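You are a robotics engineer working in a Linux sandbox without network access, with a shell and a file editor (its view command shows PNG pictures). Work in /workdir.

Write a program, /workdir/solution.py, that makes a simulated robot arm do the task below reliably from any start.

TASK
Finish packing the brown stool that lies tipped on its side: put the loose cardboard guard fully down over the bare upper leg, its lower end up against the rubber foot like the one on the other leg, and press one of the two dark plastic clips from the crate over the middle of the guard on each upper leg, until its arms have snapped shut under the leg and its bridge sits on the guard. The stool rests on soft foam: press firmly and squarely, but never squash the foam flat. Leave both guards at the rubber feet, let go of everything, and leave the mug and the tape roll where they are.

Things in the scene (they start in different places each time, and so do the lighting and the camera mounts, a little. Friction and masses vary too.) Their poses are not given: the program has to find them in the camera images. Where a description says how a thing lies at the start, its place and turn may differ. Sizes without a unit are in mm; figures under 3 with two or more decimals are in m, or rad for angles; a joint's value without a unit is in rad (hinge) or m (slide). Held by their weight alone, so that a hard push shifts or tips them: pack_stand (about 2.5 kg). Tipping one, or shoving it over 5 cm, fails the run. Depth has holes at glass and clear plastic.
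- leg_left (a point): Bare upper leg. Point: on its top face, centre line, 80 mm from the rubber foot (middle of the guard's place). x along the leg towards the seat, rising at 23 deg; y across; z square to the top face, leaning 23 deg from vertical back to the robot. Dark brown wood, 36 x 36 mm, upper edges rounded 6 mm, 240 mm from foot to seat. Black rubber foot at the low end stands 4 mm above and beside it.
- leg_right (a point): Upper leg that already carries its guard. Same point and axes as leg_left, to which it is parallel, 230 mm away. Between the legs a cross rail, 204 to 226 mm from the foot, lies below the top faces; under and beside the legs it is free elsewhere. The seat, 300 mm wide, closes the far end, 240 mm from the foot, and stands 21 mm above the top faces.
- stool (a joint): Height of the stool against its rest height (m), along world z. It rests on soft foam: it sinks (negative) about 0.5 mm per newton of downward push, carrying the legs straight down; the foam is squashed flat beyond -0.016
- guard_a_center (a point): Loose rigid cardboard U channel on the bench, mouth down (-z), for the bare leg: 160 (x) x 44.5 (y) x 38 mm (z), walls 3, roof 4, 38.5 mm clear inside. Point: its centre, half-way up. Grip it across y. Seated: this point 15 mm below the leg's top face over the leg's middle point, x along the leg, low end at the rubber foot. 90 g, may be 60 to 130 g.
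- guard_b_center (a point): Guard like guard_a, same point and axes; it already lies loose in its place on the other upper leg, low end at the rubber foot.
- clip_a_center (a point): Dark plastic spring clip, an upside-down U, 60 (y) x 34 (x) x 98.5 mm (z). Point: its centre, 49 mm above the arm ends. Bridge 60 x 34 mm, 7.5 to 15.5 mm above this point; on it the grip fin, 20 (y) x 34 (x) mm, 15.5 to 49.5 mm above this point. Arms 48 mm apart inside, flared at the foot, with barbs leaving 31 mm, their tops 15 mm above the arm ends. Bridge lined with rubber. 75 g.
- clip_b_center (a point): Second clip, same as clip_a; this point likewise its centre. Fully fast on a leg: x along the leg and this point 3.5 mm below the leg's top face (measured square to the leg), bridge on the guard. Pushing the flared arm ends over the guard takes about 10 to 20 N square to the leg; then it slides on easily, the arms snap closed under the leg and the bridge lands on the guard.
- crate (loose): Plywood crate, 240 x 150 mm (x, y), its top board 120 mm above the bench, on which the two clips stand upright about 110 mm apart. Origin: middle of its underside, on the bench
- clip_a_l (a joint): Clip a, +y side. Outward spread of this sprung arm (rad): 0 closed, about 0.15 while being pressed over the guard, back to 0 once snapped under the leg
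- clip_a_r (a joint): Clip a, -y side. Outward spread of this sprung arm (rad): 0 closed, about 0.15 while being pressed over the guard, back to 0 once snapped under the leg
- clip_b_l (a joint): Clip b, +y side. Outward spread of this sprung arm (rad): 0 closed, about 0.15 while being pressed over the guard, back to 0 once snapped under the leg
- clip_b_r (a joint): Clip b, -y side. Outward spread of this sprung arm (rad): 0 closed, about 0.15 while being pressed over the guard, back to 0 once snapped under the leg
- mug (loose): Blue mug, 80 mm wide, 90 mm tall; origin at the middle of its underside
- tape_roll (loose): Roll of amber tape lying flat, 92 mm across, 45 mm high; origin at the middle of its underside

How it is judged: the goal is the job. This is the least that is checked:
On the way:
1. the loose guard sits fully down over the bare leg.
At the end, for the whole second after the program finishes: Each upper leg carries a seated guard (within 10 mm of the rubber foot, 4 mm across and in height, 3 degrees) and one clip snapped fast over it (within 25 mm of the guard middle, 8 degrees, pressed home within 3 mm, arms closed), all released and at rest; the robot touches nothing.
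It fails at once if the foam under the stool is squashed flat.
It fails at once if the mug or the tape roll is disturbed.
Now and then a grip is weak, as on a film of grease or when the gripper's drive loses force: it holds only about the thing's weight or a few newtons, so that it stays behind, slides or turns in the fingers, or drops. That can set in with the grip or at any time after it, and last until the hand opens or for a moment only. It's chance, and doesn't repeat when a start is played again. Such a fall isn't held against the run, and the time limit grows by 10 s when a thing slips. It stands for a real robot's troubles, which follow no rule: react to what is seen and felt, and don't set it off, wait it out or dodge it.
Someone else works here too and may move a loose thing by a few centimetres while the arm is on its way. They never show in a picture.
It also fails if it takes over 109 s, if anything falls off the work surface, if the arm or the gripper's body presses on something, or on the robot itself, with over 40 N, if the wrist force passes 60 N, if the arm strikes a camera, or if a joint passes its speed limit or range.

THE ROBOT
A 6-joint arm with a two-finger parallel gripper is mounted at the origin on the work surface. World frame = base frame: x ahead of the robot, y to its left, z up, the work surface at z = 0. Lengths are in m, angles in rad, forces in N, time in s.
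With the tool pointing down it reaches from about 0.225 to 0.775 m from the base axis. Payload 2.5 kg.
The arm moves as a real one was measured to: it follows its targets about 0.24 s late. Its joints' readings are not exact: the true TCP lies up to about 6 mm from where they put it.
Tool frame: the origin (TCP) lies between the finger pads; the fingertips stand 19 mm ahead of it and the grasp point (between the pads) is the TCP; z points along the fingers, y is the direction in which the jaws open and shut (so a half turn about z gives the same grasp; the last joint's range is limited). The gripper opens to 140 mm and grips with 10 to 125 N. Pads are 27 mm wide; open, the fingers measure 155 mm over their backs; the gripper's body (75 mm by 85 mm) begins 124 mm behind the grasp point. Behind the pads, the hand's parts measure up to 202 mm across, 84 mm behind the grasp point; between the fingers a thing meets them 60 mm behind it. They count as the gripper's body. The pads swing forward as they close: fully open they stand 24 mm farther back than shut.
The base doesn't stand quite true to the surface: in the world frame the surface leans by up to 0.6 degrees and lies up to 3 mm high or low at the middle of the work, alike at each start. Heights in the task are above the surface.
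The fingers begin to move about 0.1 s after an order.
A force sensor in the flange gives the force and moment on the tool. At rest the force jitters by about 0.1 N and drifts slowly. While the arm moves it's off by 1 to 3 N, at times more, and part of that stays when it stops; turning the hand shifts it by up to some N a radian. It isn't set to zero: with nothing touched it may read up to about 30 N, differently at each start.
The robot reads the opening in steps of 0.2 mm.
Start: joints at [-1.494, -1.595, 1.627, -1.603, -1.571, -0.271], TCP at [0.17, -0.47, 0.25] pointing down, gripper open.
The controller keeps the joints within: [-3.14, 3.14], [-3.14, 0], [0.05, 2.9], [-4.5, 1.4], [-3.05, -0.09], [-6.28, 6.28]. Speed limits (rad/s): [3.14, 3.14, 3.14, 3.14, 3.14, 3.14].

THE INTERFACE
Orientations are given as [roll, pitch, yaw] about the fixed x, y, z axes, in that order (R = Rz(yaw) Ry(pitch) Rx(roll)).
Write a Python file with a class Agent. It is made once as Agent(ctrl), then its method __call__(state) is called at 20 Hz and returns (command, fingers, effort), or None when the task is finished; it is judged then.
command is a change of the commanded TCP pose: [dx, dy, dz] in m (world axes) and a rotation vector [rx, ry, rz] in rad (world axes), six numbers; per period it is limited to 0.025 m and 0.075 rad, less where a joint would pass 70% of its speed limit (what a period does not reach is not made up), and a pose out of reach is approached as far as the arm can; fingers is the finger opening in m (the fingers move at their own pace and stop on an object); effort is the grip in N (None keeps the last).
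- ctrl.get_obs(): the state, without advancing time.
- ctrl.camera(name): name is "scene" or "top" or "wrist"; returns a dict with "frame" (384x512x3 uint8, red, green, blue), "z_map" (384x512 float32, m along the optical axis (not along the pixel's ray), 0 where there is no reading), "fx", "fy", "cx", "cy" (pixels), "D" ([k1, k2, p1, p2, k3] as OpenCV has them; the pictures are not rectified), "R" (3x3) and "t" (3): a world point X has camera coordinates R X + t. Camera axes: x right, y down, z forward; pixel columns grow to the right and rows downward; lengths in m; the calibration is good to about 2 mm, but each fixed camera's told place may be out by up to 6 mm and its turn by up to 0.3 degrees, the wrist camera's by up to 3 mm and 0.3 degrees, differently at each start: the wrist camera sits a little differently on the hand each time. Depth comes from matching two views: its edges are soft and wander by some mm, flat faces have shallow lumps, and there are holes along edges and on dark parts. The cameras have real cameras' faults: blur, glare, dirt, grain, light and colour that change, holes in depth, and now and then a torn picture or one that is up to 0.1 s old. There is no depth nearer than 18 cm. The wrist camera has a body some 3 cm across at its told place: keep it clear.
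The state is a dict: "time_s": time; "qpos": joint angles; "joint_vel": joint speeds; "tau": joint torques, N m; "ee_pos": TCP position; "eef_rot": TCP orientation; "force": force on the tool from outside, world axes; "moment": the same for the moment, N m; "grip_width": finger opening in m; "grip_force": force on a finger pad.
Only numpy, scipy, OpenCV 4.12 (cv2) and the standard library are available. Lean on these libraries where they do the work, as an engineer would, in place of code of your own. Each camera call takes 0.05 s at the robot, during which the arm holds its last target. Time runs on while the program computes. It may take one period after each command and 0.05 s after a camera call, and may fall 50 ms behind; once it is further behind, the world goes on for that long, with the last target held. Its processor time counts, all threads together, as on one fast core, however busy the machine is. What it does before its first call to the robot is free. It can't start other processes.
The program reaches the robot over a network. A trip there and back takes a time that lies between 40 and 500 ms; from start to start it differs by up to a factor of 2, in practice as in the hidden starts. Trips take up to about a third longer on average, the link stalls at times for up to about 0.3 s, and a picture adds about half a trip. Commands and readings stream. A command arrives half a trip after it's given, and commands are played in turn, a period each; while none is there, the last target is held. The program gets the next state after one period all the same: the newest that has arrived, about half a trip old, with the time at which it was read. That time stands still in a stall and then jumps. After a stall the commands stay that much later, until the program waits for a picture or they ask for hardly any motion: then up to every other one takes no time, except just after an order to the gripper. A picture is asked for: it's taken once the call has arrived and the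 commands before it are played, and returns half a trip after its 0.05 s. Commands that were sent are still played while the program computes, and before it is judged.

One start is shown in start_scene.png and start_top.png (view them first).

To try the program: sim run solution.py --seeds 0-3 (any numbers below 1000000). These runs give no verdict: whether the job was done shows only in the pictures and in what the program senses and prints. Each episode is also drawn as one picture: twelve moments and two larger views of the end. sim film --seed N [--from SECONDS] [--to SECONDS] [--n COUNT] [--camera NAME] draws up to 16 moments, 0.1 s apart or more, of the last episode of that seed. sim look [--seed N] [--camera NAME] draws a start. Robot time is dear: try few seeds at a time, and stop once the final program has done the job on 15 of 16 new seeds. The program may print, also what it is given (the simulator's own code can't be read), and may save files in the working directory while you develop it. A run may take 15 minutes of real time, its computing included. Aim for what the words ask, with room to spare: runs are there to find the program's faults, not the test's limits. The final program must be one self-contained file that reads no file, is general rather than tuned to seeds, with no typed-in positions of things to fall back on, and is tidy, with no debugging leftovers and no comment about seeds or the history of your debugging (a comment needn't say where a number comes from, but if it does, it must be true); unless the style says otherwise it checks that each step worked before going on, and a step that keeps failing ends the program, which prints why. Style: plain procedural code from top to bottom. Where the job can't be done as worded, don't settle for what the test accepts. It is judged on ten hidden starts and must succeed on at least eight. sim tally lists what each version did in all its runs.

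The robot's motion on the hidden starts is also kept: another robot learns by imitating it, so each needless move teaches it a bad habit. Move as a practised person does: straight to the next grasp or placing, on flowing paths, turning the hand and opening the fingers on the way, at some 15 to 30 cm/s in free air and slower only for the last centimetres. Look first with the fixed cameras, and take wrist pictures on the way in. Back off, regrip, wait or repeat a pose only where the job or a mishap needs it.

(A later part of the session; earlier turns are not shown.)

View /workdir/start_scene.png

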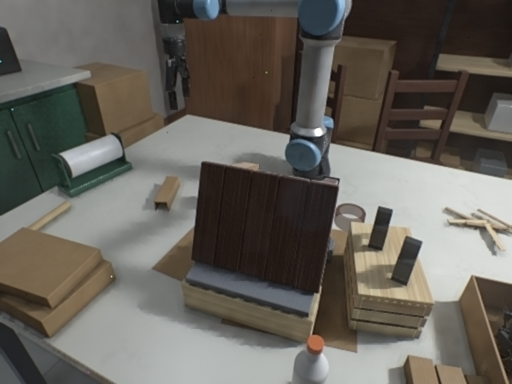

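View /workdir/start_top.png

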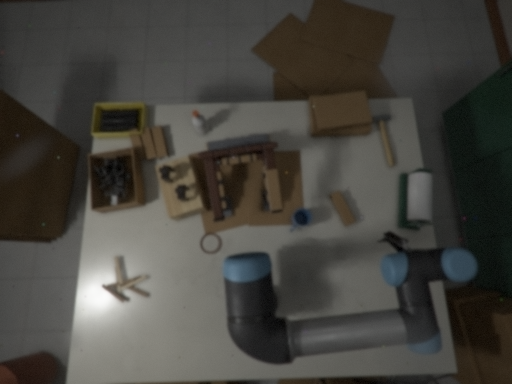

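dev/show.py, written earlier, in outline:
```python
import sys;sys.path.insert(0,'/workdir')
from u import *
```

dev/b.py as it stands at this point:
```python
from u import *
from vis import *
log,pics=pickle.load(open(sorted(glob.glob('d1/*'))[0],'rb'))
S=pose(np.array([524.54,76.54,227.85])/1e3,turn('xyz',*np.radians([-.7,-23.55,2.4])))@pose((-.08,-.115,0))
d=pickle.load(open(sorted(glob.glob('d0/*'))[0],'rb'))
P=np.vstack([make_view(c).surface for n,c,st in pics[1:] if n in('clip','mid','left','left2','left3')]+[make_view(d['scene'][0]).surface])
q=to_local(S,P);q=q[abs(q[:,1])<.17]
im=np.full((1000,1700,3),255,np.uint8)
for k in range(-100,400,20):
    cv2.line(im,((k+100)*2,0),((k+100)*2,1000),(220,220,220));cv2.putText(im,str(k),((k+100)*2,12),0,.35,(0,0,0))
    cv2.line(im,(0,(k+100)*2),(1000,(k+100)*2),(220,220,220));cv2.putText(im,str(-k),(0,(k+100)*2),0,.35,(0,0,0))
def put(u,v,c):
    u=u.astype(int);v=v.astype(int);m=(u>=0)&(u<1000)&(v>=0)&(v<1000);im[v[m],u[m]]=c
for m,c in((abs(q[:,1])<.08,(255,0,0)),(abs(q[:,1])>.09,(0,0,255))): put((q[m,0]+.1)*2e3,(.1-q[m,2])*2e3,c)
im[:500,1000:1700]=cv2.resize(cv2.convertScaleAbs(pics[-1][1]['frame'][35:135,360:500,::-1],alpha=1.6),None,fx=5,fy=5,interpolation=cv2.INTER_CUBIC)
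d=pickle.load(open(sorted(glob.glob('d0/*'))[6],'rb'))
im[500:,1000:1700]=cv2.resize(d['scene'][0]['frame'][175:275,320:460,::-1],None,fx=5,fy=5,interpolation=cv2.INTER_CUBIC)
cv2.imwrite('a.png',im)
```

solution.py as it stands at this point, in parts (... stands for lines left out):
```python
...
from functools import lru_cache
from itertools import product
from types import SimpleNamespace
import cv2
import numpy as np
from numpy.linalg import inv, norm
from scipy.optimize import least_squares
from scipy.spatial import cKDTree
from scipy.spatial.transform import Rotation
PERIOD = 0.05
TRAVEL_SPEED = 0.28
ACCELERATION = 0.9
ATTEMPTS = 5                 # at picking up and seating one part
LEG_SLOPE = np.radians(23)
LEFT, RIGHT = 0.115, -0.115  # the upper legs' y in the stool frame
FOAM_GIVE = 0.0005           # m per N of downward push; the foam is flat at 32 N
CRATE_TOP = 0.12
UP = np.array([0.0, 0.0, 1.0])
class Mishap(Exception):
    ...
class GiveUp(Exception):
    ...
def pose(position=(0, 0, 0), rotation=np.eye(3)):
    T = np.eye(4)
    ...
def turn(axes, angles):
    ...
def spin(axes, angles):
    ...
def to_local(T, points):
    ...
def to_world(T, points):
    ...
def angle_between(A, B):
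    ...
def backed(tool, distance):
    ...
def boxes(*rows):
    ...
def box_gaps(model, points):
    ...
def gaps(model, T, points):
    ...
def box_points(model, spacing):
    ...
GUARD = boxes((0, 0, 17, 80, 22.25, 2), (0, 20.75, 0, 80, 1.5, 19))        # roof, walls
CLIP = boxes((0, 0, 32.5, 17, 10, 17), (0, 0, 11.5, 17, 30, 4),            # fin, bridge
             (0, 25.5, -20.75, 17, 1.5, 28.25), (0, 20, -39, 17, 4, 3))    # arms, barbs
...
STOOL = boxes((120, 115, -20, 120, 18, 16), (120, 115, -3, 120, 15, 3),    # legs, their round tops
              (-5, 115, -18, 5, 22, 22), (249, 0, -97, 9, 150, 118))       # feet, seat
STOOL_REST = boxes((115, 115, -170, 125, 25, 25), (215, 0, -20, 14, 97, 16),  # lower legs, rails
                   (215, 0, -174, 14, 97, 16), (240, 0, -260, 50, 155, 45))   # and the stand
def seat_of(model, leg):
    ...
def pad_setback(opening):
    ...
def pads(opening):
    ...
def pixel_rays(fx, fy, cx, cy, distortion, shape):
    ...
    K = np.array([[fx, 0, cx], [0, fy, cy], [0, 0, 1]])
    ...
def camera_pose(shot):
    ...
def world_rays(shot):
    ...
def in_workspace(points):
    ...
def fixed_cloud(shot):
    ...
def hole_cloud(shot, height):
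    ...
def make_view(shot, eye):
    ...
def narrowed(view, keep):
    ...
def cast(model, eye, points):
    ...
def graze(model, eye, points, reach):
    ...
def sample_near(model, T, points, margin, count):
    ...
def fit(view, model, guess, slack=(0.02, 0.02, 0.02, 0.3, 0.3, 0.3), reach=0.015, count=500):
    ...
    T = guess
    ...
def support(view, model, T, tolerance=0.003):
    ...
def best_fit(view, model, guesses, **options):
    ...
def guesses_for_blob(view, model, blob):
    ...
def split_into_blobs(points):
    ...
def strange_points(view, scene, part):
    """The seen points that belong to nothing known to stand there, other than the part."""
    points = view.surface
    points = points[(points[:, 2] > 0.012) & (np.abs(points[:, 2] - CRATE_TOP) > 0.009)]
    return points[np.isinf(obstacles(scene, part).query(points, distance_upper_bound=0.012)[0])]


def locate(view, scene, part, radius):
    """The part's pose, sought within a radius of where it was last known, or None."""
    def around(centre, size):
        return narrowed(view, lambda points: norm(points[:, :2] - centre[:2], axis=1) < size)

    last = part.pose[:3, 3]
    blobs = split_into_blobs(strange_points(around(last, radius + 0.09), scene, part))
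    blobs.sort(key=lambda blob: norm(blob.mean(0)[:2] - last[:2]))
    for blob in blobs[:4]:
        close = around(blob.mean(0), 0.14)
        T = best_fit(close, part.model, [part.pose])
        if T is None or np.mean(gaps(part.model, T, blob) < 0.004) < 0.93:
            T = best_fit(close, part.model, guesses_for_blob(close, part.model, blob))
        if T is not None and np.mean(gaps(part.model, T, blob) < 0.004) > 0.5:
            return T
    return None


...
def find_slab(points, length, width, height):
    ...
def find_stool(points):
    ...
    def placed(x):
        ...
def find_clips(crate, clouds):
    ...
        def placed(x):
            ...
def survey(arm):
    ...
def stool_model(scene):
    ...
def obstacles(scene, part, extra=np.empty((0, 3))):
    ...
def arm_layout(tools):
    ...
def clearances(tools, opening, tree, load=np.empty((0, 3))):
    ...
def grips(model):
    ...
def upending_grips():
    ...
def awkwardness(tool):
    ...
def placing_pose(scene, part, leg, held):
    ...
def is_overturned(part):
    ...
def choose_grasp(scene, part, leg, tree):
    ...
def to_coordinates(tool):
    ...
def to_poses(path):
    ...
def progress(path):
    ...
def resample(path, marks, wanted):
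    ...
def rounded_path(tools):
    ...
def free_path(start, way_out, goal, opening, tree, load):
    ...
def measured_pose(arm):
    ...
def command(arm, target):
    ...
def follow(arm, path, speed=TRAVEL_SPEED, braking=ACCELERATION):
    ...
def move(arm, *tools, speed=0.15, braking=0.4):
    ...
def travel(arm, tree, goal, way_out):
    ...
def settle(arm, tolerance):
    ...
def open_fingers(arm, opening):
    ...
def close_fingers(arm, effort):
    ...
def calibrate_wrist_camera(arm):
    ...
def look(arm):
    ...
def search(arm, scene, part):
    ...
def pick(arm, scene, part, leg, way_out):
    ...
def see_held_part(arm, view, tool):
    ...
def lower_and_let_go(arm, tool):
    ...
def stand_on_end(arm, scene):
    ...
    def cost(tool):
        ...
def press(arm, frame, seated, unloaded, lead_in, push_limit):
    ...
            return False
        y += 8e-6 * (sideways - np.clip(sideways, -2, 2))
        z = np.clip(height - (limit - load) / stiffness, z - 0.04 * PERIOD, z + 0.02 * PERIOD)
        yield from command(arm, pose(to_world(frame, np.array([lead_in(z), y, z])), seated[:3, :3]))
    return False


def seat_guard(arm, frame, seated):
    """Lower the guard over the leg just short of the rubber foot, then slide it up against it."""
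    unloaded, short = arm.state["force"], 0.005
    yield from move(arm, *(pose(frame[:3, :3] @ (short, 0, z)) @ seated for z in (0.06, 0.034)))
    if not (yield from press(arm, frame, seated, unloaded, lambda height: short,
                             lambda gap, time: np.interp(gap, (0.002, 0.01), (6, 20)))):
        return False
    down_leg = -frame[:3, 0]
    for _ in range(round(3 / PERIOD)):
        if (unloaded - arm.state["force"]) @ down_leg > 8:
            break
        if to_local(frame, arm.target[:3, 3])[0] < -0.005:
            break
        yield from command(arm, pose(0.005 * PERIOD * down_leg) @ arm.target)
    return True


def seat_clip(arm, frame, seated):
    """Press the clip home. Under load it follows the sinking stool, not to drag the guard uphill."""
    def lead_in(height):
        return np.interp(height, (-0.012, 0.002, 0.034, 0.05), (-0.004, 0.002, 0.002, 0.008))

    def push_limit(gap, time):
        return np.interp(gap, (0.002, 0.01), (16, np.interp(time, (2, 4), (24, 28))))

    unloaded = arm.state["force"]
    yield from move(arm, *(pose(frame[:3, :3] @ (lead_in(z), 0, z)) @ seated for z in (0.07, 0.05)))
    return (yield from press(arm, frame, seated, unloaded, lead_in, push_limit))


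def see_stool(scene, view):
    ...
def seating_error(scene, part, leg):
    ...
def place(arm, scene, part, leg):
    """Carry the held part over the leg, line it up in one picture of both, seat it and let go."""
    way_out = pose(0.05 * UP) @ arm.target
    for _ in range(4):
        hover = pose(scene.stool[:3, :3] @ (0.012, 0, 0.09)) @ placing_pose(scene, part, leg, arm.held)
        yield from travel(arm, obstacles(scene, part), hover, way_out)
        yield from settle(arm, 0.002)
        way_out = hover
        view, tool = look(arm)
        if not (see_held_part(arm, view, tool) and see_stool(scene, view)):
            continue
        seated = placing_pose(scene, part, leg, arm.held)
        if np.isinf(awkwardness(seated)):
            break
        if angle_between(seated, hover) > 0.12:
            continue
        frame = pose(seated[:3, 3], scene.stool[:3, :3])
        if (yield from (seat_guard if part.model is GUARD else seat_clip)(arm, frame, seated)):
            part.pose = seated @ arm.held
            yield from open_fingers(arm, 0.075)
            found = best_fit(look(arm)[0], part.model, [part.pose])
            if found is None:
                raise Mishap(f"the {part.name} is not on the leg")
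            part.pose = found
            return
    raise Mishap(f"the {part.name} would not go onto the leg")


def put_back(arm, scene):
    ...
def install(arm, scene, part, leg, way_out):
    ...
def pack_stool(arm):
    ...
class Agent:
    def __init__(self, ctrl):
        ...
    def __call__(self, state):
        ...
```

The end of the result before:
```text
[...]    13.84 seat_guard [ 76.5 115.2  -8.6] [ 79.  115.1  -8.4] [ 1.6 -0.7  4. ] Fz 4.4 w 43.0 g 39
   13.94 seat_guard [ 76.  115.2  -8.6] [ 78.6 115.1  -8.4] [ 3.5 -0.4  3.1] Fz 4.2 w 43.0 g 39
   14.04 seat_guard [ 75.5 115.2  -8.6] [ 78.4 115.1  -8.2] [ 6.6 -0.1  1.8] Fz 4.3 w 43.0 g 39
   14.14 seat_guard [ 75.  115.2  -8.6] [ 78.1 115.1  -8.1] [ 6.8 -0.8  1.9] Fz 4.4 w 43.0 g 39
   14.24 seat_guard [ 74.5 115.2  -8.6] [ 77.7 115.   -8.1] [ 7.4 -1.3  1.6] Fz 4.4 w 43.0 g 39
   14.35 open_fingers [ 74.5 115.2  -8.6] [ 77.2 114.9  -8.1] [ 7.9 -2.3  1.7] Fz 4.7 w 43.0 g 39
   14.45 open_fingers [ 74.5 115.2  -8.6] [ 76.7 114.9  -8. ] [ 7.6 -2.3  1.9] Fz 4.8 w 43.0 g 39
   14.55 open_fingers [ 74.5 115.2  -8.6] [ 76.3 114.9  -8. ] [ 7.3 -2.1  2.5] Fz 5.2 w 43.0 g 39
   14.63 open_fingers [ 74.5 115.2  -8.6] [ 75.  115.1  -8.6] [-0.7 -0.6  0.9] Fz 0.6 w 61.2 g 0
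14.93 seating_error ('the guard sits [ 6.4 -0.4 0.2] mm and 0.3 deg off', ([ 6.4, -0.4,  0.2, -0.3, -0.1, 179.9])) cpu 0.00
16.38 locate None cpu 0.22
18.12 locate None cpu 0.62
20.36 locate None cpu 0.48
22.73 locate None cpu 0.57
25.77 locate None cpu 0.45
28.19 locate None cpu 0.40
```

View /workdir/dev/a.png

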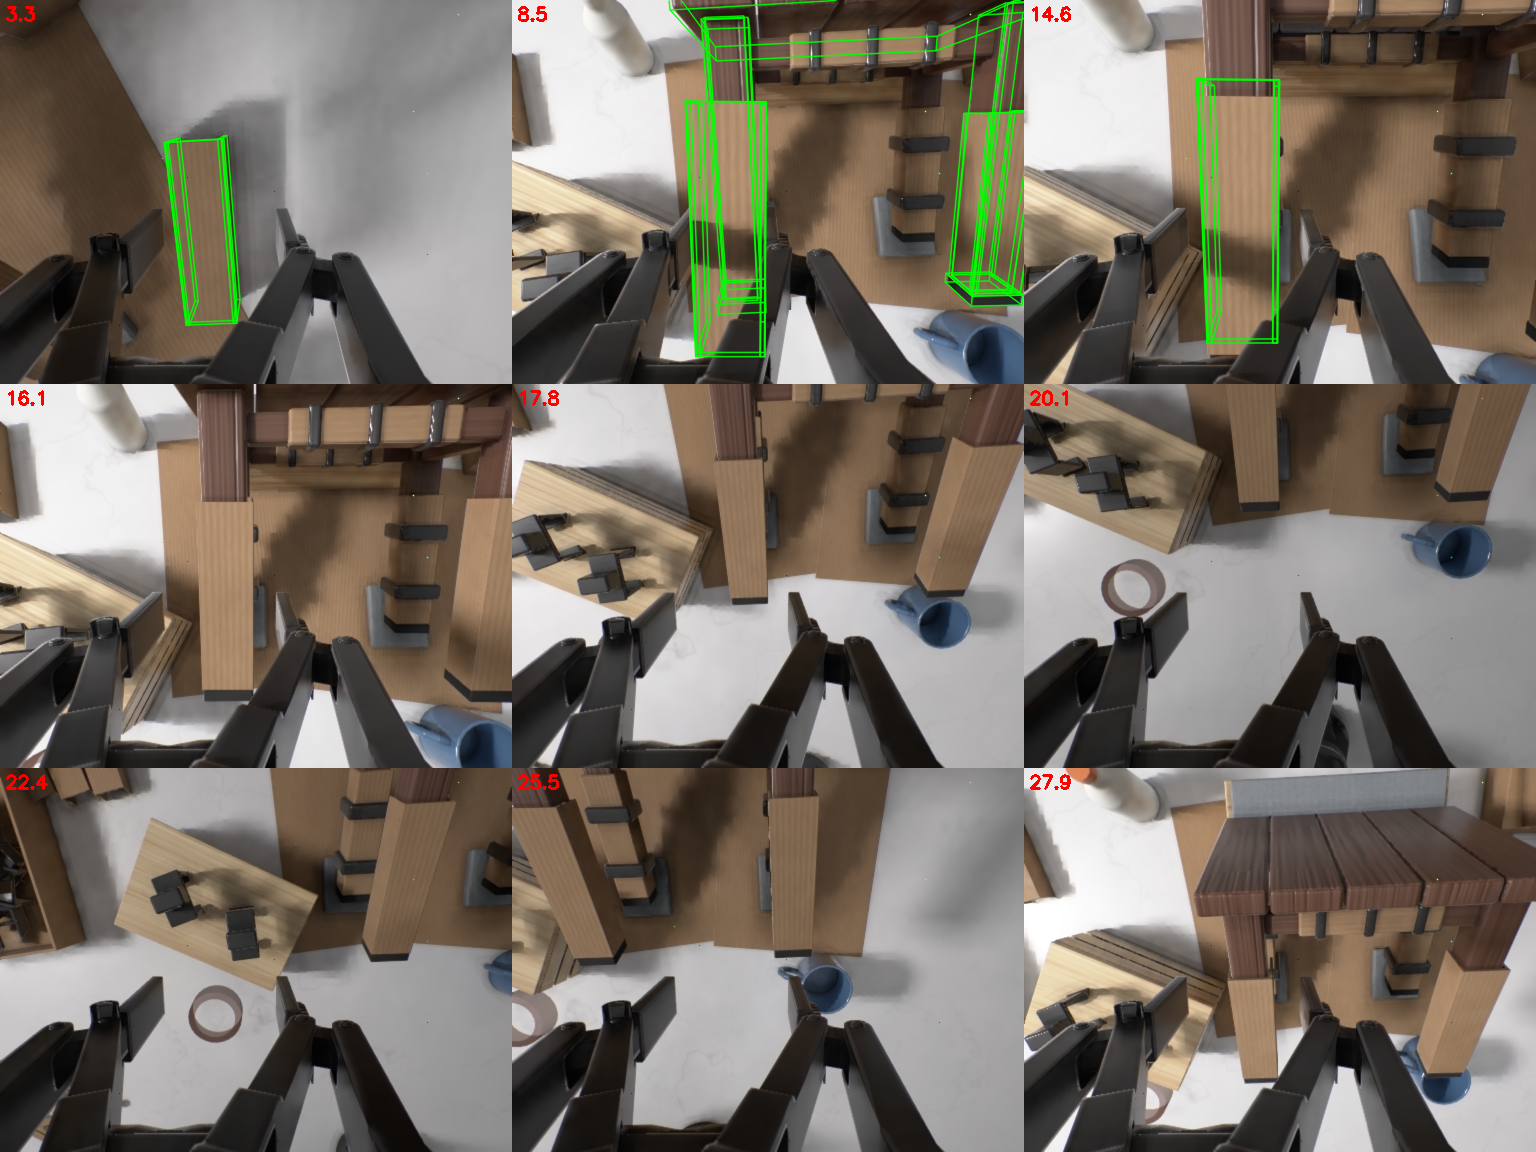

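```bash
cd /workdir; python3 - <<'E'
s=open('solution.py').read()
def rep(a,b):
    global s
    assert s.count(a)==1,a
    s=s.replace(a,b)
rep('''def locate(view, scene, part, radius):''','''def guard_on_leg(view, scene, leg):
    """Pose of the guard that is down over a leg, or None. Its upper end shows as a 4 mm step."""
    x, y, z = to_local(scene.stool, view.surface).T
    ridge = (x > 0.125) & (x < 0.236) & (np.abs(y - leg) < 0.009) & (np.abs(z) < 0.012)
    if ridge.sum() < 60:
        return None
    order = np.argsort(x[ridge])
    x, z = x[ridge][order], z[ridge][order]
    before = np.arange(1, len(z))
    split = 1 + np.argmax(np.cumsum(z - z.mean())[:-1] / np.sqrt(before * before[::-1]))
    if z[:split].mean() - z[split:].mean() < 0.002 or not 10 < split < len(z) - 10:
        return None
    guess = scene.stool @ pose((x[split] - 0.16, 0, 0)) @ seat_of(GUARD, leg)
    return best_fit(view, GUARD, [guess], slack=(1e-5, 0.005, 0.005, 0.01, 0.05, 0.05), reach=0.007)


def levelled(T):
    """The pose made to lie flat, if it is within the measuring error of that."""
    axis = T[:3, np.abs(T[2, :3]).argmax()]
    correction = Rotation.align_vectors(UP * np.sign(axis[2]), axis)[0]
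    return pose(T[:3, 3], correction.as_matrix() @ T[:3, :3]) if correction.magnitude() < 0.07 else T


def locate(view, scene, part, radius):''')
rep('''    last = part.pose[:3, 3]
    blobs''','''    T = guard_on_leg(view, scene, LEFT) if part.model is GUARD else None
    if T is not None:
        return T
    last = part.pose[:3, 3]
    blobs''')
rep('''< 0.004) > 0.5:
            return T''','''< 0.004) > 0.5:
            return levelled(T)''')
rep(s[s.index('def seat_guard'):s.index('def seat_clip')],'''def seat_guard(arm, frame, seated):
    """Lower the guard over the leg just short of the rubber foot, and ease it up against it."""
    def lead_in(height):
        return np.interp(height, (0.004, 0.028), (0.0015, 0.005))

    def push_limit(gap, _):
        return np.interp(gap, (0.001, 0.01), (7, 25))

    unloaded = arm.state["force"]
    yield from move(arm, *(pose(frame[:3, :3] @ (lead_in(z), 0, z)) @ seated for z in (0.06, 0.03)))
    if not (yield from press(arm, frame, seated, unloaded, lead_in, push_limit)):
        return False
    while to_local(frame, arm.target[:3, 3])[0] > -0.002:
        drag, _, push = (arm.state["force"] - unloaded) @ frame[:3, :3]
        if drag > 2 + 0.5 * push:
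            break
        yield from command(arm, pose(-0.008 * PERIOD * frame[:3, 0]) @ arm.target)
    yield from settle(arm, 0.0025)
    return True


''')
rep('''            found = best_fit(look(arm)[0], part.model, [part.pose])
''','''            view = look(arm)[0]
            found = guard_on_leg(view, scene, leg) if part.model is GUARD else best_fit(view, CLIP, [part.pose])
''')
open('solution.py','w').write(s)
E
cd dev; cat >> show.py <<'E'
def views(n):
    import solution as S
    from types import SimpleNamespace as N
    for e in load(n):
        if e[0]=='pic' and e[1]=='wrist' and e[4] is not None:
            yield (e[3]['time_s'],e[2],*S.look(N(ctrl=N(camera=lambda n:e[2],get_obs=lambda:e[3]),mount=e[4],eye=e[5])))
E
cat > b.py <<'E'
from show import *
import solution as S
from types import SimpleNamespace as N
St=[e[2] for e in load('3952') if e[0]=='fit' and len(e[1])>8][0]
for t,c,v,tool in views('3952'):
    sc=N(stool=St,guarded_legs=[S.RIGHT]+[S.LEFT]*(t>10));ok=S.see_stool(sc,v)
    print(t,ok,six(np.linalg.inv(St)@sc.stool),[None if g is None else six(np.linalg.inv(sc.stool)@g) for g in (S.guard_on_leg(v,sc,l) for l in(S.LEFT,S.RIGHT))])
E
python3 b.py; cd ..;sim run dev/wrap.py --seeds 3; cd dev;  python3 show.py 3952 sfp
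```

View /workdir/dev/a.png

```text
3.575 False [-0.  0.  0. -0.  0. -0.] [None, None]
8.7583 True [ 0.22  0.09 -0.12 -0.01 -0.04 -0.06] [None, array([  80.33, -115.05,  -15.1 ,    0.04,    0.09,    0.31])]
14.9333 True [ 0.13 -0.67 -0.28  0.16 -0.07  0.24] [array([ 78.56, 114.91, -14.97,   0.03,   0.02,  -0.35]), None]
16.3833 True [-1.79 -0.74 -0.03  0.12 -0.02  0.25] [array([ 80.38, 114.5 , -14.9 ,   0.02,   0.  ,  -0.45]), None]
18.125 True [-2.08 -0.58 -1.    0.33 -0.12  0.24] [array([ 80.11, 114.57, -14.94,  -0.01,   0.11,  -0.29]), array([  80.99, -114.69,  -14.93,    0.02,    0.12,   -0.01])]
20.3583 True [-2.37  0.13 -0.63  0.32 -0.03  0.33] [None, None]
22.7333 True [-0.24  0.72 -1.19  0.19 -0.14 -0.04] [array([ 80.29, 115.04, -15.09,   0.06,  -0.05,  -0.15]), None]
25.775 True [-4.15 -1.01 -0.42  0.18  0.12  0.39] [array([ 81.23, 114.65, -14.97,  -0.07,   0.01,  -0.51]), array([  80.49, -114.6 ,  -15.07,   -0.  ,    0.08,    0.05])]
28.1917 True [ 1.81 -1.27 -0.72  0.39  0.07  0.15] [array([ 76.63, 114.64, -15.29,  -0.08,  -0.17,  -0.37]), array([  77.63, -114.91,  -15.22,   -0.1 ,   -0.05,    0.26])]
seed 3: ran (52.28 s, 1.13 s of it while the program computed)
  peaks (forces smoothed over 0.04 s; joint_speed as a share of its limit): {'wrist_N': 6.99, 'joint_speed': 0.51}; upsets: ['guard_a was moved 25 mm at 2.2 s']
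  printed:
    log 3952
    6.0 s: the guard slipped out of the fingers
    13.3 s: the guard slipped out of the fingers
    27.4 s: the guard is not on the leg
    38.3 s: the guard is not on the leg
    49.2 s: the guard is not on the leg
    Stopped: the guard could not be seated in 5 attempts
seed 3 drawn, picture: /workdir/pics/film_14_3.png
1 run
3.58 locate (([ 549.1, -313.9,  22. ,  0. ,  0. , 153.5]), ([ 562.5, -342.5,  19. ,  0. ,  0. , 150. ])) cpu 0.02
5.33 pick -> None
   6.04 open_fingers [ 549.1 -313.9  165.7] [ 549.6 -314.4   81.9] [ 0.1 -0.4 -0.1] Fz -0.1 w 3.3 g 0
   6.14 open_fingers [ 549.1 -313.9  165.7] [ 549.9 -314.6  106.8] [ 0.8 -0.9 -0.6] Fz -0.6 w 0.0 g 0
   6.24 open_fingers [ 549.1 -313.9  165.7] [ 550.2 -314.9  132.2] [-0.2  0.6  1.7] Fz 1.7 w 2.4 g 0
   6.33 open_fingers [ 549.1 -313.9  165.7] [ 550.1 -314.8  148.3] [-0.   0.3 -0.4] Fz -0.4 w 24.4 g 0
   6.44 open_fingers [ 549.1 -313.9  165.7] [ 549.6 -314.4  158.2] [0.4 0.6 0.2] Fz 0.2 w 51.6 g 0
   6.53 open_fingers [ 549.1 -313.9  165.7] [ 549.4 -314.2  161.8] [-0.1  0.6 -0.1] Fz -0.1 w 72.4 g 0
8.48 locate (([ 548.8, -314.9,  22.4,  0. ,  0. , 153.7]), ([ 549.4, -314.2,  62.4,  -0. ,  -0.1, 153.5])) cpu 0.02
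8.48 search -> None
10.78 locate (([ 549.2, -314.3,  22.1,  0. ,  0. , 153.6]), ([ 548.8, -314.9,  22.4,  0. ,  0. , 153.7])) cpu 0.02
12.60 pick -> None
   13.30 open_fingers [ 513.4 -296.5  167.6] [ 513.9 -297.    79.7] [-0.9 -0.4 -0.6] Fz -0.6 w 5.0 g 0
   13.38 open_fingers [ 513.4 -296.5  167.6] [ 514.2 -297.2   99.9] [ 0.3 -1.   0.7] Fz 0.7 w 0.0 g 0
   13.49 open_fingers [ 513.4 -296.5  167.6] [ 514.5 -297.5  127.9] [1.5 0.6 0.3] Fz 0.3 w 0.0 g 0
   13.60 open_fingers [ 513.4 -296.5  167.6] [ 514.5 -297.4  148.9] [-0.  -0.2 -0.6] Fz -0.6 w 22.4 g 0
   13.70 open_fingers [ 513.4 -296.5  167.6] [ 514.  -297.1  158.9] [-0.   0.1  0.4] Fz 0.4 w 47.3 g 0
   13.80 open_fingers [ 513.4 -296.5  167.6] [ 513.7 -296.8  163.7] [-0.8  0.3  1. ] Fz 1.0 w 72.4 g 0
15.74 locate (([ 548.7, -315.4,  22.2,  0. ,  0. , 153.6]), ([ 549.6, -314.6,  62.4,  -0. ,  -0. , 153.6])) cpu 0.02
15.74 search -> None
18.03 locate (([ 549.5, -314.8,  22.2,  0. ,  0. , 153.5]), ([ 548.7, -315.4,  22.2,  0. ,  0. , 153.6])) cpu 0.02
19.78 pick -> None
23.16 see_held_part (True, ([ 39.8,  0.1,  8.7, -180. ,  -0.6, 180. ])) cpu 0.02
23.16 see_stool (np.True_, ([455.9, -40.1, 196.7, -0.7, -23.6,  2.3])) cpu 0.04
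   23.96 press [ 45.3 115.1  26.1] [ 46.5 114.9  43.3] [-0.3 -0.   0.6] Fz 0.4 w 43.0 g 39
   24.06 press [ 45.3 115.1  25.1] [ 45.7 115.   35.1] [-0.8  0.3 -0.3] Fz -0.6 w 43.0 g 39
   24.14 press [ 45.1 115.1  21.1] [ 45.4 115.   30.3] [-1.7  0.3 -0.3] Fz -1.0 w 43.0 g 39
   24.25 press [ 44.5 115.1  17.1] [ 45.2 115.1  27.4] [-1.1  0.7  0.6] Fz 0.1 w 43.0 g 39
   24.37 press [ 44.4 115.1  16.1] [ 45.2 115.1  26.2] [-0.8  0.7  1.3] Fz 0.8 w 43.0 g 39
   24.46 press [ 44.1 115.1  13.9] [ 45.1 115.1  24.2] [-0.8  0.   0.7] Fz 0.3 w 43.0 g 39
   24.57 press [ 43.6 115.1  10.8] [ 44.8 115.1  21.1] [-0.8  0.6  0.8] Fz 0.4 w 43.0 g 39
   24.67 press [ 43.2 115.1   8.1] [ 44.5 115.1  18.6] [-0.4  0.   0.4] Fz 0.2 w 43.0 g 39
   24.77 press [ 42.9 115.1   5.8] [ 44.3 115.1  16.3] [-0.8 -0.4  0.1] Fz -0.2 w 43.0 g 39
   24.86 press [ 42.6 115.1   3.5] [ 44.  115.1  14.1] [-0.9  0.8 -0.1] Fz -0.5 w 43.0 g 39
   24.97 press [ 42.2 115.1   0.9] [ 43.6 115.1  11.3] [-0.5  0.7  0.5] Fz 0.3 w 43.0 g 39
   25.07 press [ 41.9 115.1  -1.3] [ 43.2 115.1   8.8] [-0.2  0.7  1. ] Fz 0.9 w 43.0 g 39
   25.17 press [ 41.8 115.1  -4. ] [ 42.8 115.1   6.4] [-0.5  0.2  0.6] Fz 0.4 w 43.0 g 39
   25.26 press [ 41.8 115.1  -6.4] [ 42.5 115.1   4.1] [-0.6 -0.4 -0.1] Fz -0.4 w 43.0 g 39
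   25.36 press [ 41.8 115.1  -6.9] [ 42.2 115.1   1.7] [-0.  -0.4  0.3] Fz 0.3 w 43.0 g 39
   25.47 press [ 41.8 115.1  -7.3] [ 41.9 115.1  -1. ] [0.2 0.2 0.6] Fz 0.6 w 43.0 g 39
   25.56 press [ 41.8 115.1  -7.6] [ 41.7 115.1  -3.2] [-0.5  0.3 -0. ] Fz -0.2 w 43.0 g 39
   25.67 press [ 41.8 115.1  -7.8] [ 41.6 115.1  -5.1] [-0.6 -0.4  0.7] Fz 0.4 w 43.0 g 39
   25.76 press [ 41.8 115.1  -7.8] [ 41.6 115.1  -6.1] [-1.3  0.4  3.1] Fz 2.3 w 43.0 g 40
   25.85 press [ 41.8 115.1  -8.2] [ 41.6 115.1  -6.7] [-1.1 -0.5  3.6] Fz 2.9 w 43.0 g 40
   25.94 press [ 41.8 115.1  -8.3] [ 41.7 115.1  -7.2] [-1.8 -0.1  4.4] Fz 3.3 w 43.0 g 40
   26.07 press [ 41.8 115.1  -8.5] [ 41.7 115.1  -7.6] [-2.4  0.4  4.8] Fz 3.4 w 43.0 g 40
26.12 press -> True
   26.17 seat_guard [ 41.  115.1  -8.5] [ 41.7 115.1  -7.8] [-2.2  0.8  5.6] Fz 4.3 w 43.0 g 40
   26.27 seat_guard [ 40.2 115.1  -8.5] [ 41.7 115.1  -8. ] [-3.   0.9  6.2] Fz 4.5 w 43.0 g 40
   26.37 seat_guard [ 39.4 115.1  -8.5] [ 41.7 115.1  -8.2] [-2.9  0.7  6.3] Fz 4.6 w 43.0 g 40
   26.45 seat_guard [ 38.6 115.1  -8.5] [ 41.6 115.1  -8.2] [-0.4  1.   5.4] Fz 4.8 w 43.0 g 40
   26.69 open_fingers [ 38.2 115.1  -8.5] [ 40.4 115.1  -8.2] [1.4 0.5 4.7] Fz 4.8 w 43.0 g 40
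   26.82 open_fingers [ 38.2 115.1  -8.5] [ 39.5 115.1  -8.2] [ 1.1 -0.4  4.6] Fz 4.7 w 43.0 g 40
   26.90 open_fingers [ 38.2 115.1  -8.5] [ 39.4 115.1  -8.1] [ 4.3 -0.2  3.3] Fz 4.8 w 43.0 g 40
   27.02 open_fingers [ 38.2 115.1  -8.5] [ 38.5 115.1  -8.4] [-0.6  0.2  1.5] Fz 1.1 w 56.9 g 0
29.11 locate (([531.7, 77.5, 213.1, -0.6, -23.6,  2.5]), ([ 531. ,  77.9, 213.8,  0.7,  23.6, -177.7])) cpu 0.03
29.11 search -> None
30.74 locate (([531.1, 77.5, 213.3, -0.8, -23.6,  2.5]), ([531.7, 77.5, 213.1, -0.6, -23.6,  2.5])) cpu 0.03
32.65 pick -> None
34.10 see_held_part (True, ([ -17.1,  0. ,  13.7, -180. ,  15. ,  0. ])) cpu 0.02
34.10 see_stool (np.True_, ([458.3, -39.8, 197.3, -0.4, -23.6,  2.1])) cpu 0.04
   34.88 press [105.  115.1  24.8] [105.8 115.1  48.6] [-0.6 -0.5  1.3] Fz 1.0 w 43.0 g 41
   34.98 press [105.  115.1  26.8] [105.3 115.1  38.2] [ 0.3 -0.1  0.2] Fz 0.3 w 43.0 g 41
   35.08 press [105.  115.1  23.2] [105.1 115.1  31.4] [-0.3 -0.4  0.9] Fz 0.7 w 43.0 g 41
   35.17 press [104.7 115.1  19.2] [104.9 115.1  28. ] [-0.1 -0.2  0.4] Fz 0.3 w 43.0 g 41
   35.27 press [104.3 115.1  16.5] [104.9 115.1  26.7] [-0.7 -0.5  1. ] Fz 0.6 w 43.0 g 41
   35.38 press [104.1 115.1  15.3] [105.  115.1  25.1] [-0.2 -0.4  2. ] Fz 1.7 w 43.0 g 41
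   35.48 press [103.7 115.1  13. ] [104.8 115.1  22.7] [ 0.5 -0.9  1.8] Fz 1.9 w 43.0 g 41
   35.58 press [103.2 115.1   9.6] [104.5 115.1  19.7] [0.3 0.2 1. ] Fz 1.1 w 43.0 g 41
   35.68 press [103.  115.1   7.8] [104.2 115.1  17.5] [ 1.1 -0.5  1.5] Fz 1.8 w 43.0 g 41
   35.78 press [102.6 115.1   5.4] [104.  115.1  15.3] [ 0.3 -0.7  1.4] Fz 1.4 w 43.0 g 41
   35.88 press [102.2 115.1   2.6] [103.6 115.1  12.7] [0.1 0.  1.3] Fz 1.2 w 43.0 g 41
   35.98 press [101.9 115.1   0.2] [103.3 115.1  10.4] [-0.  -0.3  1. ] Fz 0.9 w 43.0 g 41
   36.08 press [101.5 115.1  -2.1] [103.  115.1   8.1] [-0.2 -0.3  0.8] Fz 0.7 w 43.0 g 41
   36.18 press [101.5 115.1  -4.6] [102.6 115.1   5.5] [-0.3  0.5  1.1] Fz 0.9 w 43.0 g 41
   36.28 press [101.5 115.1  -6.7] [102.2 115.1   3. ] [-0.3 -0.3  1.7] Fz 1.4 w 43.0 g 41
   36.38 press [101.5 115.1  -7.1] [101.9 115.1   0.7] [-0.1  0.5  1.2] Fz 1.0 w 43.0 g 41
   36.48 press [101.5 115.1  -7.5] [101.6 115.1  -1.7] [-0.1 -0.2  1.2] Fz 1.0 w 43.0 g 41
   36.58 press [101.5 115.1  -7.9] [101.5 115.1  -4.1] [ 0.3 -0.9  1.2] Fz 1.3 w 43.0 g 41
   36.67 press [101.5 115.1  -8.1] [101.4 115.1  -5.6] [ 0.1 -0.5  1.6] Fz 1.5 w 43.0 g 41
   36.77 press [101.5 115.1  -8.7] [101.4 115.1  -6.5] [-0.5 -0.8  1.9] Fz 1.6 w 43.0 g 41
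   36.88 press [101.5 115.1  -8.6] [101.4 115.1  -7.2] [-1.  -1.   3.7] Fz 3.0 w 43.0 g 41
   36.98 press [101.5 115.1  -8.6] [101.4 115.1  -7.6] [-1.4 -0.2  4.7] Fz 3.8 w 43.0 g 41
37.08 press -> True
   37.08 seat_guard [101.1 115.1  -8.5] [101.4 115.   -8. ] [-1.4 -0.2  5.6] Fz 4.6 w 43.0 g 41
   37.18 seat_guard [100.3 115.1  -8.5] [101.4 115.1  -8.2] [-1.  -0.2  6.2] Fz 5.3 w 43.0 g 42
   37.27 seat_guard [ 99.5 115.1  -8.5] [101.4 115.1  -8.3] [-1.4 -0.2  6.4] Fz 5.4 w 43.0 g 42
   37.38 seat_guard [ 98.7 115.1  -8.5] [101.4 115.   -8.3] [ 0.  -0.   6.1] Fz 5.6 w 43.0 g 42
   37.48 seat_guard [ 97.9 115.1  -8.5] [101.2 115.   -8.3] [ 2.4 -0.3  5. ] Fz 5.5 w 43.0 g 42
   37.72 open_fingers [ 97.9 115.1  -8.5] [ 99.6 115.   -8.3] [ 1.5 -1.2  4.9] Fz 5.1 w 43.0 g 42
   37.83 open_fingers [ 97.9 115.1  -8.5] [ 98.9 115.   -8.3] [ 1.2 -0.8  4.5] Fz 4.6 w 43.0 g 42
   37.93 open_fingers [ 97.9 115.1  -8.5] [ 98.5 115.   -8.3] [0.  0.1 1.6] Fz 1.5 w 45.2 g 0
   38.02 open_fingers [ 97.9 115.1  -8.5] [ 98.1 115.1  -8.5] [-0.1 -0.4  2.6] Fz 2.3 w 67.4 g 0
40.01 locate (([532.1, 77.8, 213.2, -0.5, -23.7,  2.3]), ([533.7, 77.9, 214.8, -0.4, -23.6,  2.1])) cpu 0.02
40.01 search -> None
41.67 locate (([531.4, 77.7, 213.4, -0.4, -23.6,  2.2]), ([532.1, 77.8, 213.2, -0.5, -23.7,  2.3])) cpu 0.03
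43.59 pick -> None
44.97 see_held_part (True, ([-17. ,  0.2, 13.9, 180. , 15. , -0. ])) cpu 0.01
44.97 see_stool (np.True_, ([457.4, -40.2, 197. , -0.4, -23.5,  2.2])) cpu 0.04
   45.77 press [105.  115.2  26. ] [106.1 115.1  44.6] [ 0.3 -0.6  0.7] Fz 0.7 w 42.8 g 41
   45.88 press [105.  115.2  25.8] [105.4 115.1  35.4] [ 0.8 -0.3  1.8] Fz 2.0 w 42.8 g 41
   45.98 press [105.  115.2  21.8] [105.1 115.1  30.2] [-0.1 -0.6  0.2] Fz 0.1 w 42.8 g 41
   46.07 press [104.4 115.2  17.8] [104.9 115.2  27.5] [ 0.1 -0.1  0.7] Fz 0.7 w 42.8 g 41
   46.17 press [104.2 115.2  16.5] [105.  115.2  26.6] [-0.6 -0.   1. ] Fz 0.7 w 42.8 g 41
   46.28 press [103.9 115.2  14.6] [105.  115.2  24.7] [0.6 0.  1. ] Fz 1.2 w 42.8 g 41
   46.39 press [103.5 115.2  11.7] [104.7 115.2  21.6] [0.9 0.6 1.1] Fz 1.4 w 42.8 g 41
   46.47 press [103.2 115.2   9.5] [104.5 115.2  19.7] [ 1.3 -0.4  0.4] Fz 0.9 w 42.8 g 41
   46.58 press [102.8 115.2   7. ] [104.2 115.2  17.1] [ 0.2 -0.5  0.9] Fz 0.9 w 42.8 g 41
   46.67 press [102.6 115.2   5.1] [103.9 115.2  15. ] [ 1.2 -0.5  1.2] Fz 1.5 w 42.8 g 41
   46.79 press [102.1 115.2   2. ] [103.5 115.2  12.1] [0.3 0.3 1.2] Fz 1.2 w 42.8 g 41
   46.89 press [101.8 115.2  -0.2] [103.1 115.2   9.7] [ 1.4 -0.4  0.9] Fz 1.3 w 42.8 g 41
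   46.99 press [101.5 115.2  -2.3] [102.8 115.2   7.5] [0.  0.4 2. ] Fz 1.8 w 42.8 g 41
   47.08 press [101.5 115.2  -4.8] [102.5 115.2   5.2] [ 1.2 -0.2  0.8] Fz 1.2 w 42.8 g 41
   47.17 press [101.5 115.2  -6.8] [102.1 115.2   2.9] [ 0.8 -0.1 -0.1] Fz 0.2 w 42.8 g 41
   47.28 press [101.5 115.2  -7.1] [101.8 115.2   0.5] [ 0.1 -0.7  0.8] Fz 0.8 w 42.8 g 41
   47.39 press [101.5 115.2  -7.5] [101.6 115.2  -2.1] [0.  0.2 0.8] Fz 0.7 w 42.8 g 41
   47.49 press [101.5 115.2  -7.8] [101.5 115.2  -4.2] [ 0.2 -0.5  0.2] Fz 0.3 w 42.8 g 41
   47.58 press [101.5 115.2  -8.3] [101.4 115.2  -5.5] [ 0.2 -0.1  0.3] Fz 0.4 w 42.8 g 41
   47.68 press [101.5 115.2  -8.5] [101.4 115.2  -6.5] [ 0.2 -0.7  2.2] Fz 2.1 w 42.8 g 41
   47.78 press [101.5 115.2  -8.6] [101.4 115.2  -7.1] [-0.3 -0.6  3.6] Fz 3.1 w 42.8 g 41
   47.88 press [101.5 115.2  -8.7] [101.4 115.2  -7.6] [-0.6  0.4  4.4] Fz 3.8 w 43.0 g 42
47.98 press -> True
   47.98 seat_guard [101.1 115.2  -8.7] [101.4 115.2  -7.9] [-1.1  0.4  5.4] Fz 4.5 w 43.0 g 42
   48.08 seat_guard [100.3 115.2  -8.7] [101.4 115.2  -8.2] [-1.   0.5  5.7] Fz 4.8 w 43.0 g 42
   48.19 seat_guard [ 99.5 115.2  -8.7] [101.4 115.2  -8.3] [-1.2  0.2  5.9] Fz 5.0 w 43.0 g 42
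   48.27 seat_guard [ 98.7 115.2  -8.7] [101.4 115.2  -8.4] [-0.4 -0.2  5.6] Fz 5.0 w 43.0 g 42
   48.37 seat_guard [ 97.9 115.2  -8.7] [101.3 115.1  -8.4] [2.5 0.4 4.5] Fz 5.1 w 43.0 g 42
   48.63 open_fingers [ 97.9 115.2  -8.7] [ 99.6 115.1  -8.4] [1.8 0.4 5.4] Fz 5.7 w 43.0 g 42
   48.74 open_fingers [ 97.9 115.2  -8.7] [ 98.9 115.1  -8.4] [ 1.5 -0.   5.4] Fz 5.5 w 43.0 g 42
   48.84 open_fingers [ 97.9 115.2  -8.7] [ 98.5 115.1  -8.5] [ 0.8 -0.2  1.9] Fz 2.1 w 45.2 g 0
   48.94 open_fingers [ 97.9 115.2  -8.7] [ 98.1 115.2  -8.7] [1.  0.7 1.9] Fz 2.2 w 69.5 g 0
50.92 locate (([531.5, 77.8, 213. , -0.4, -23.5,  2.4]), ([532.5, 77.7, 214.3, -0.4, -23.5,  2.2])) cpu 0.03
50.92 search -> None
```

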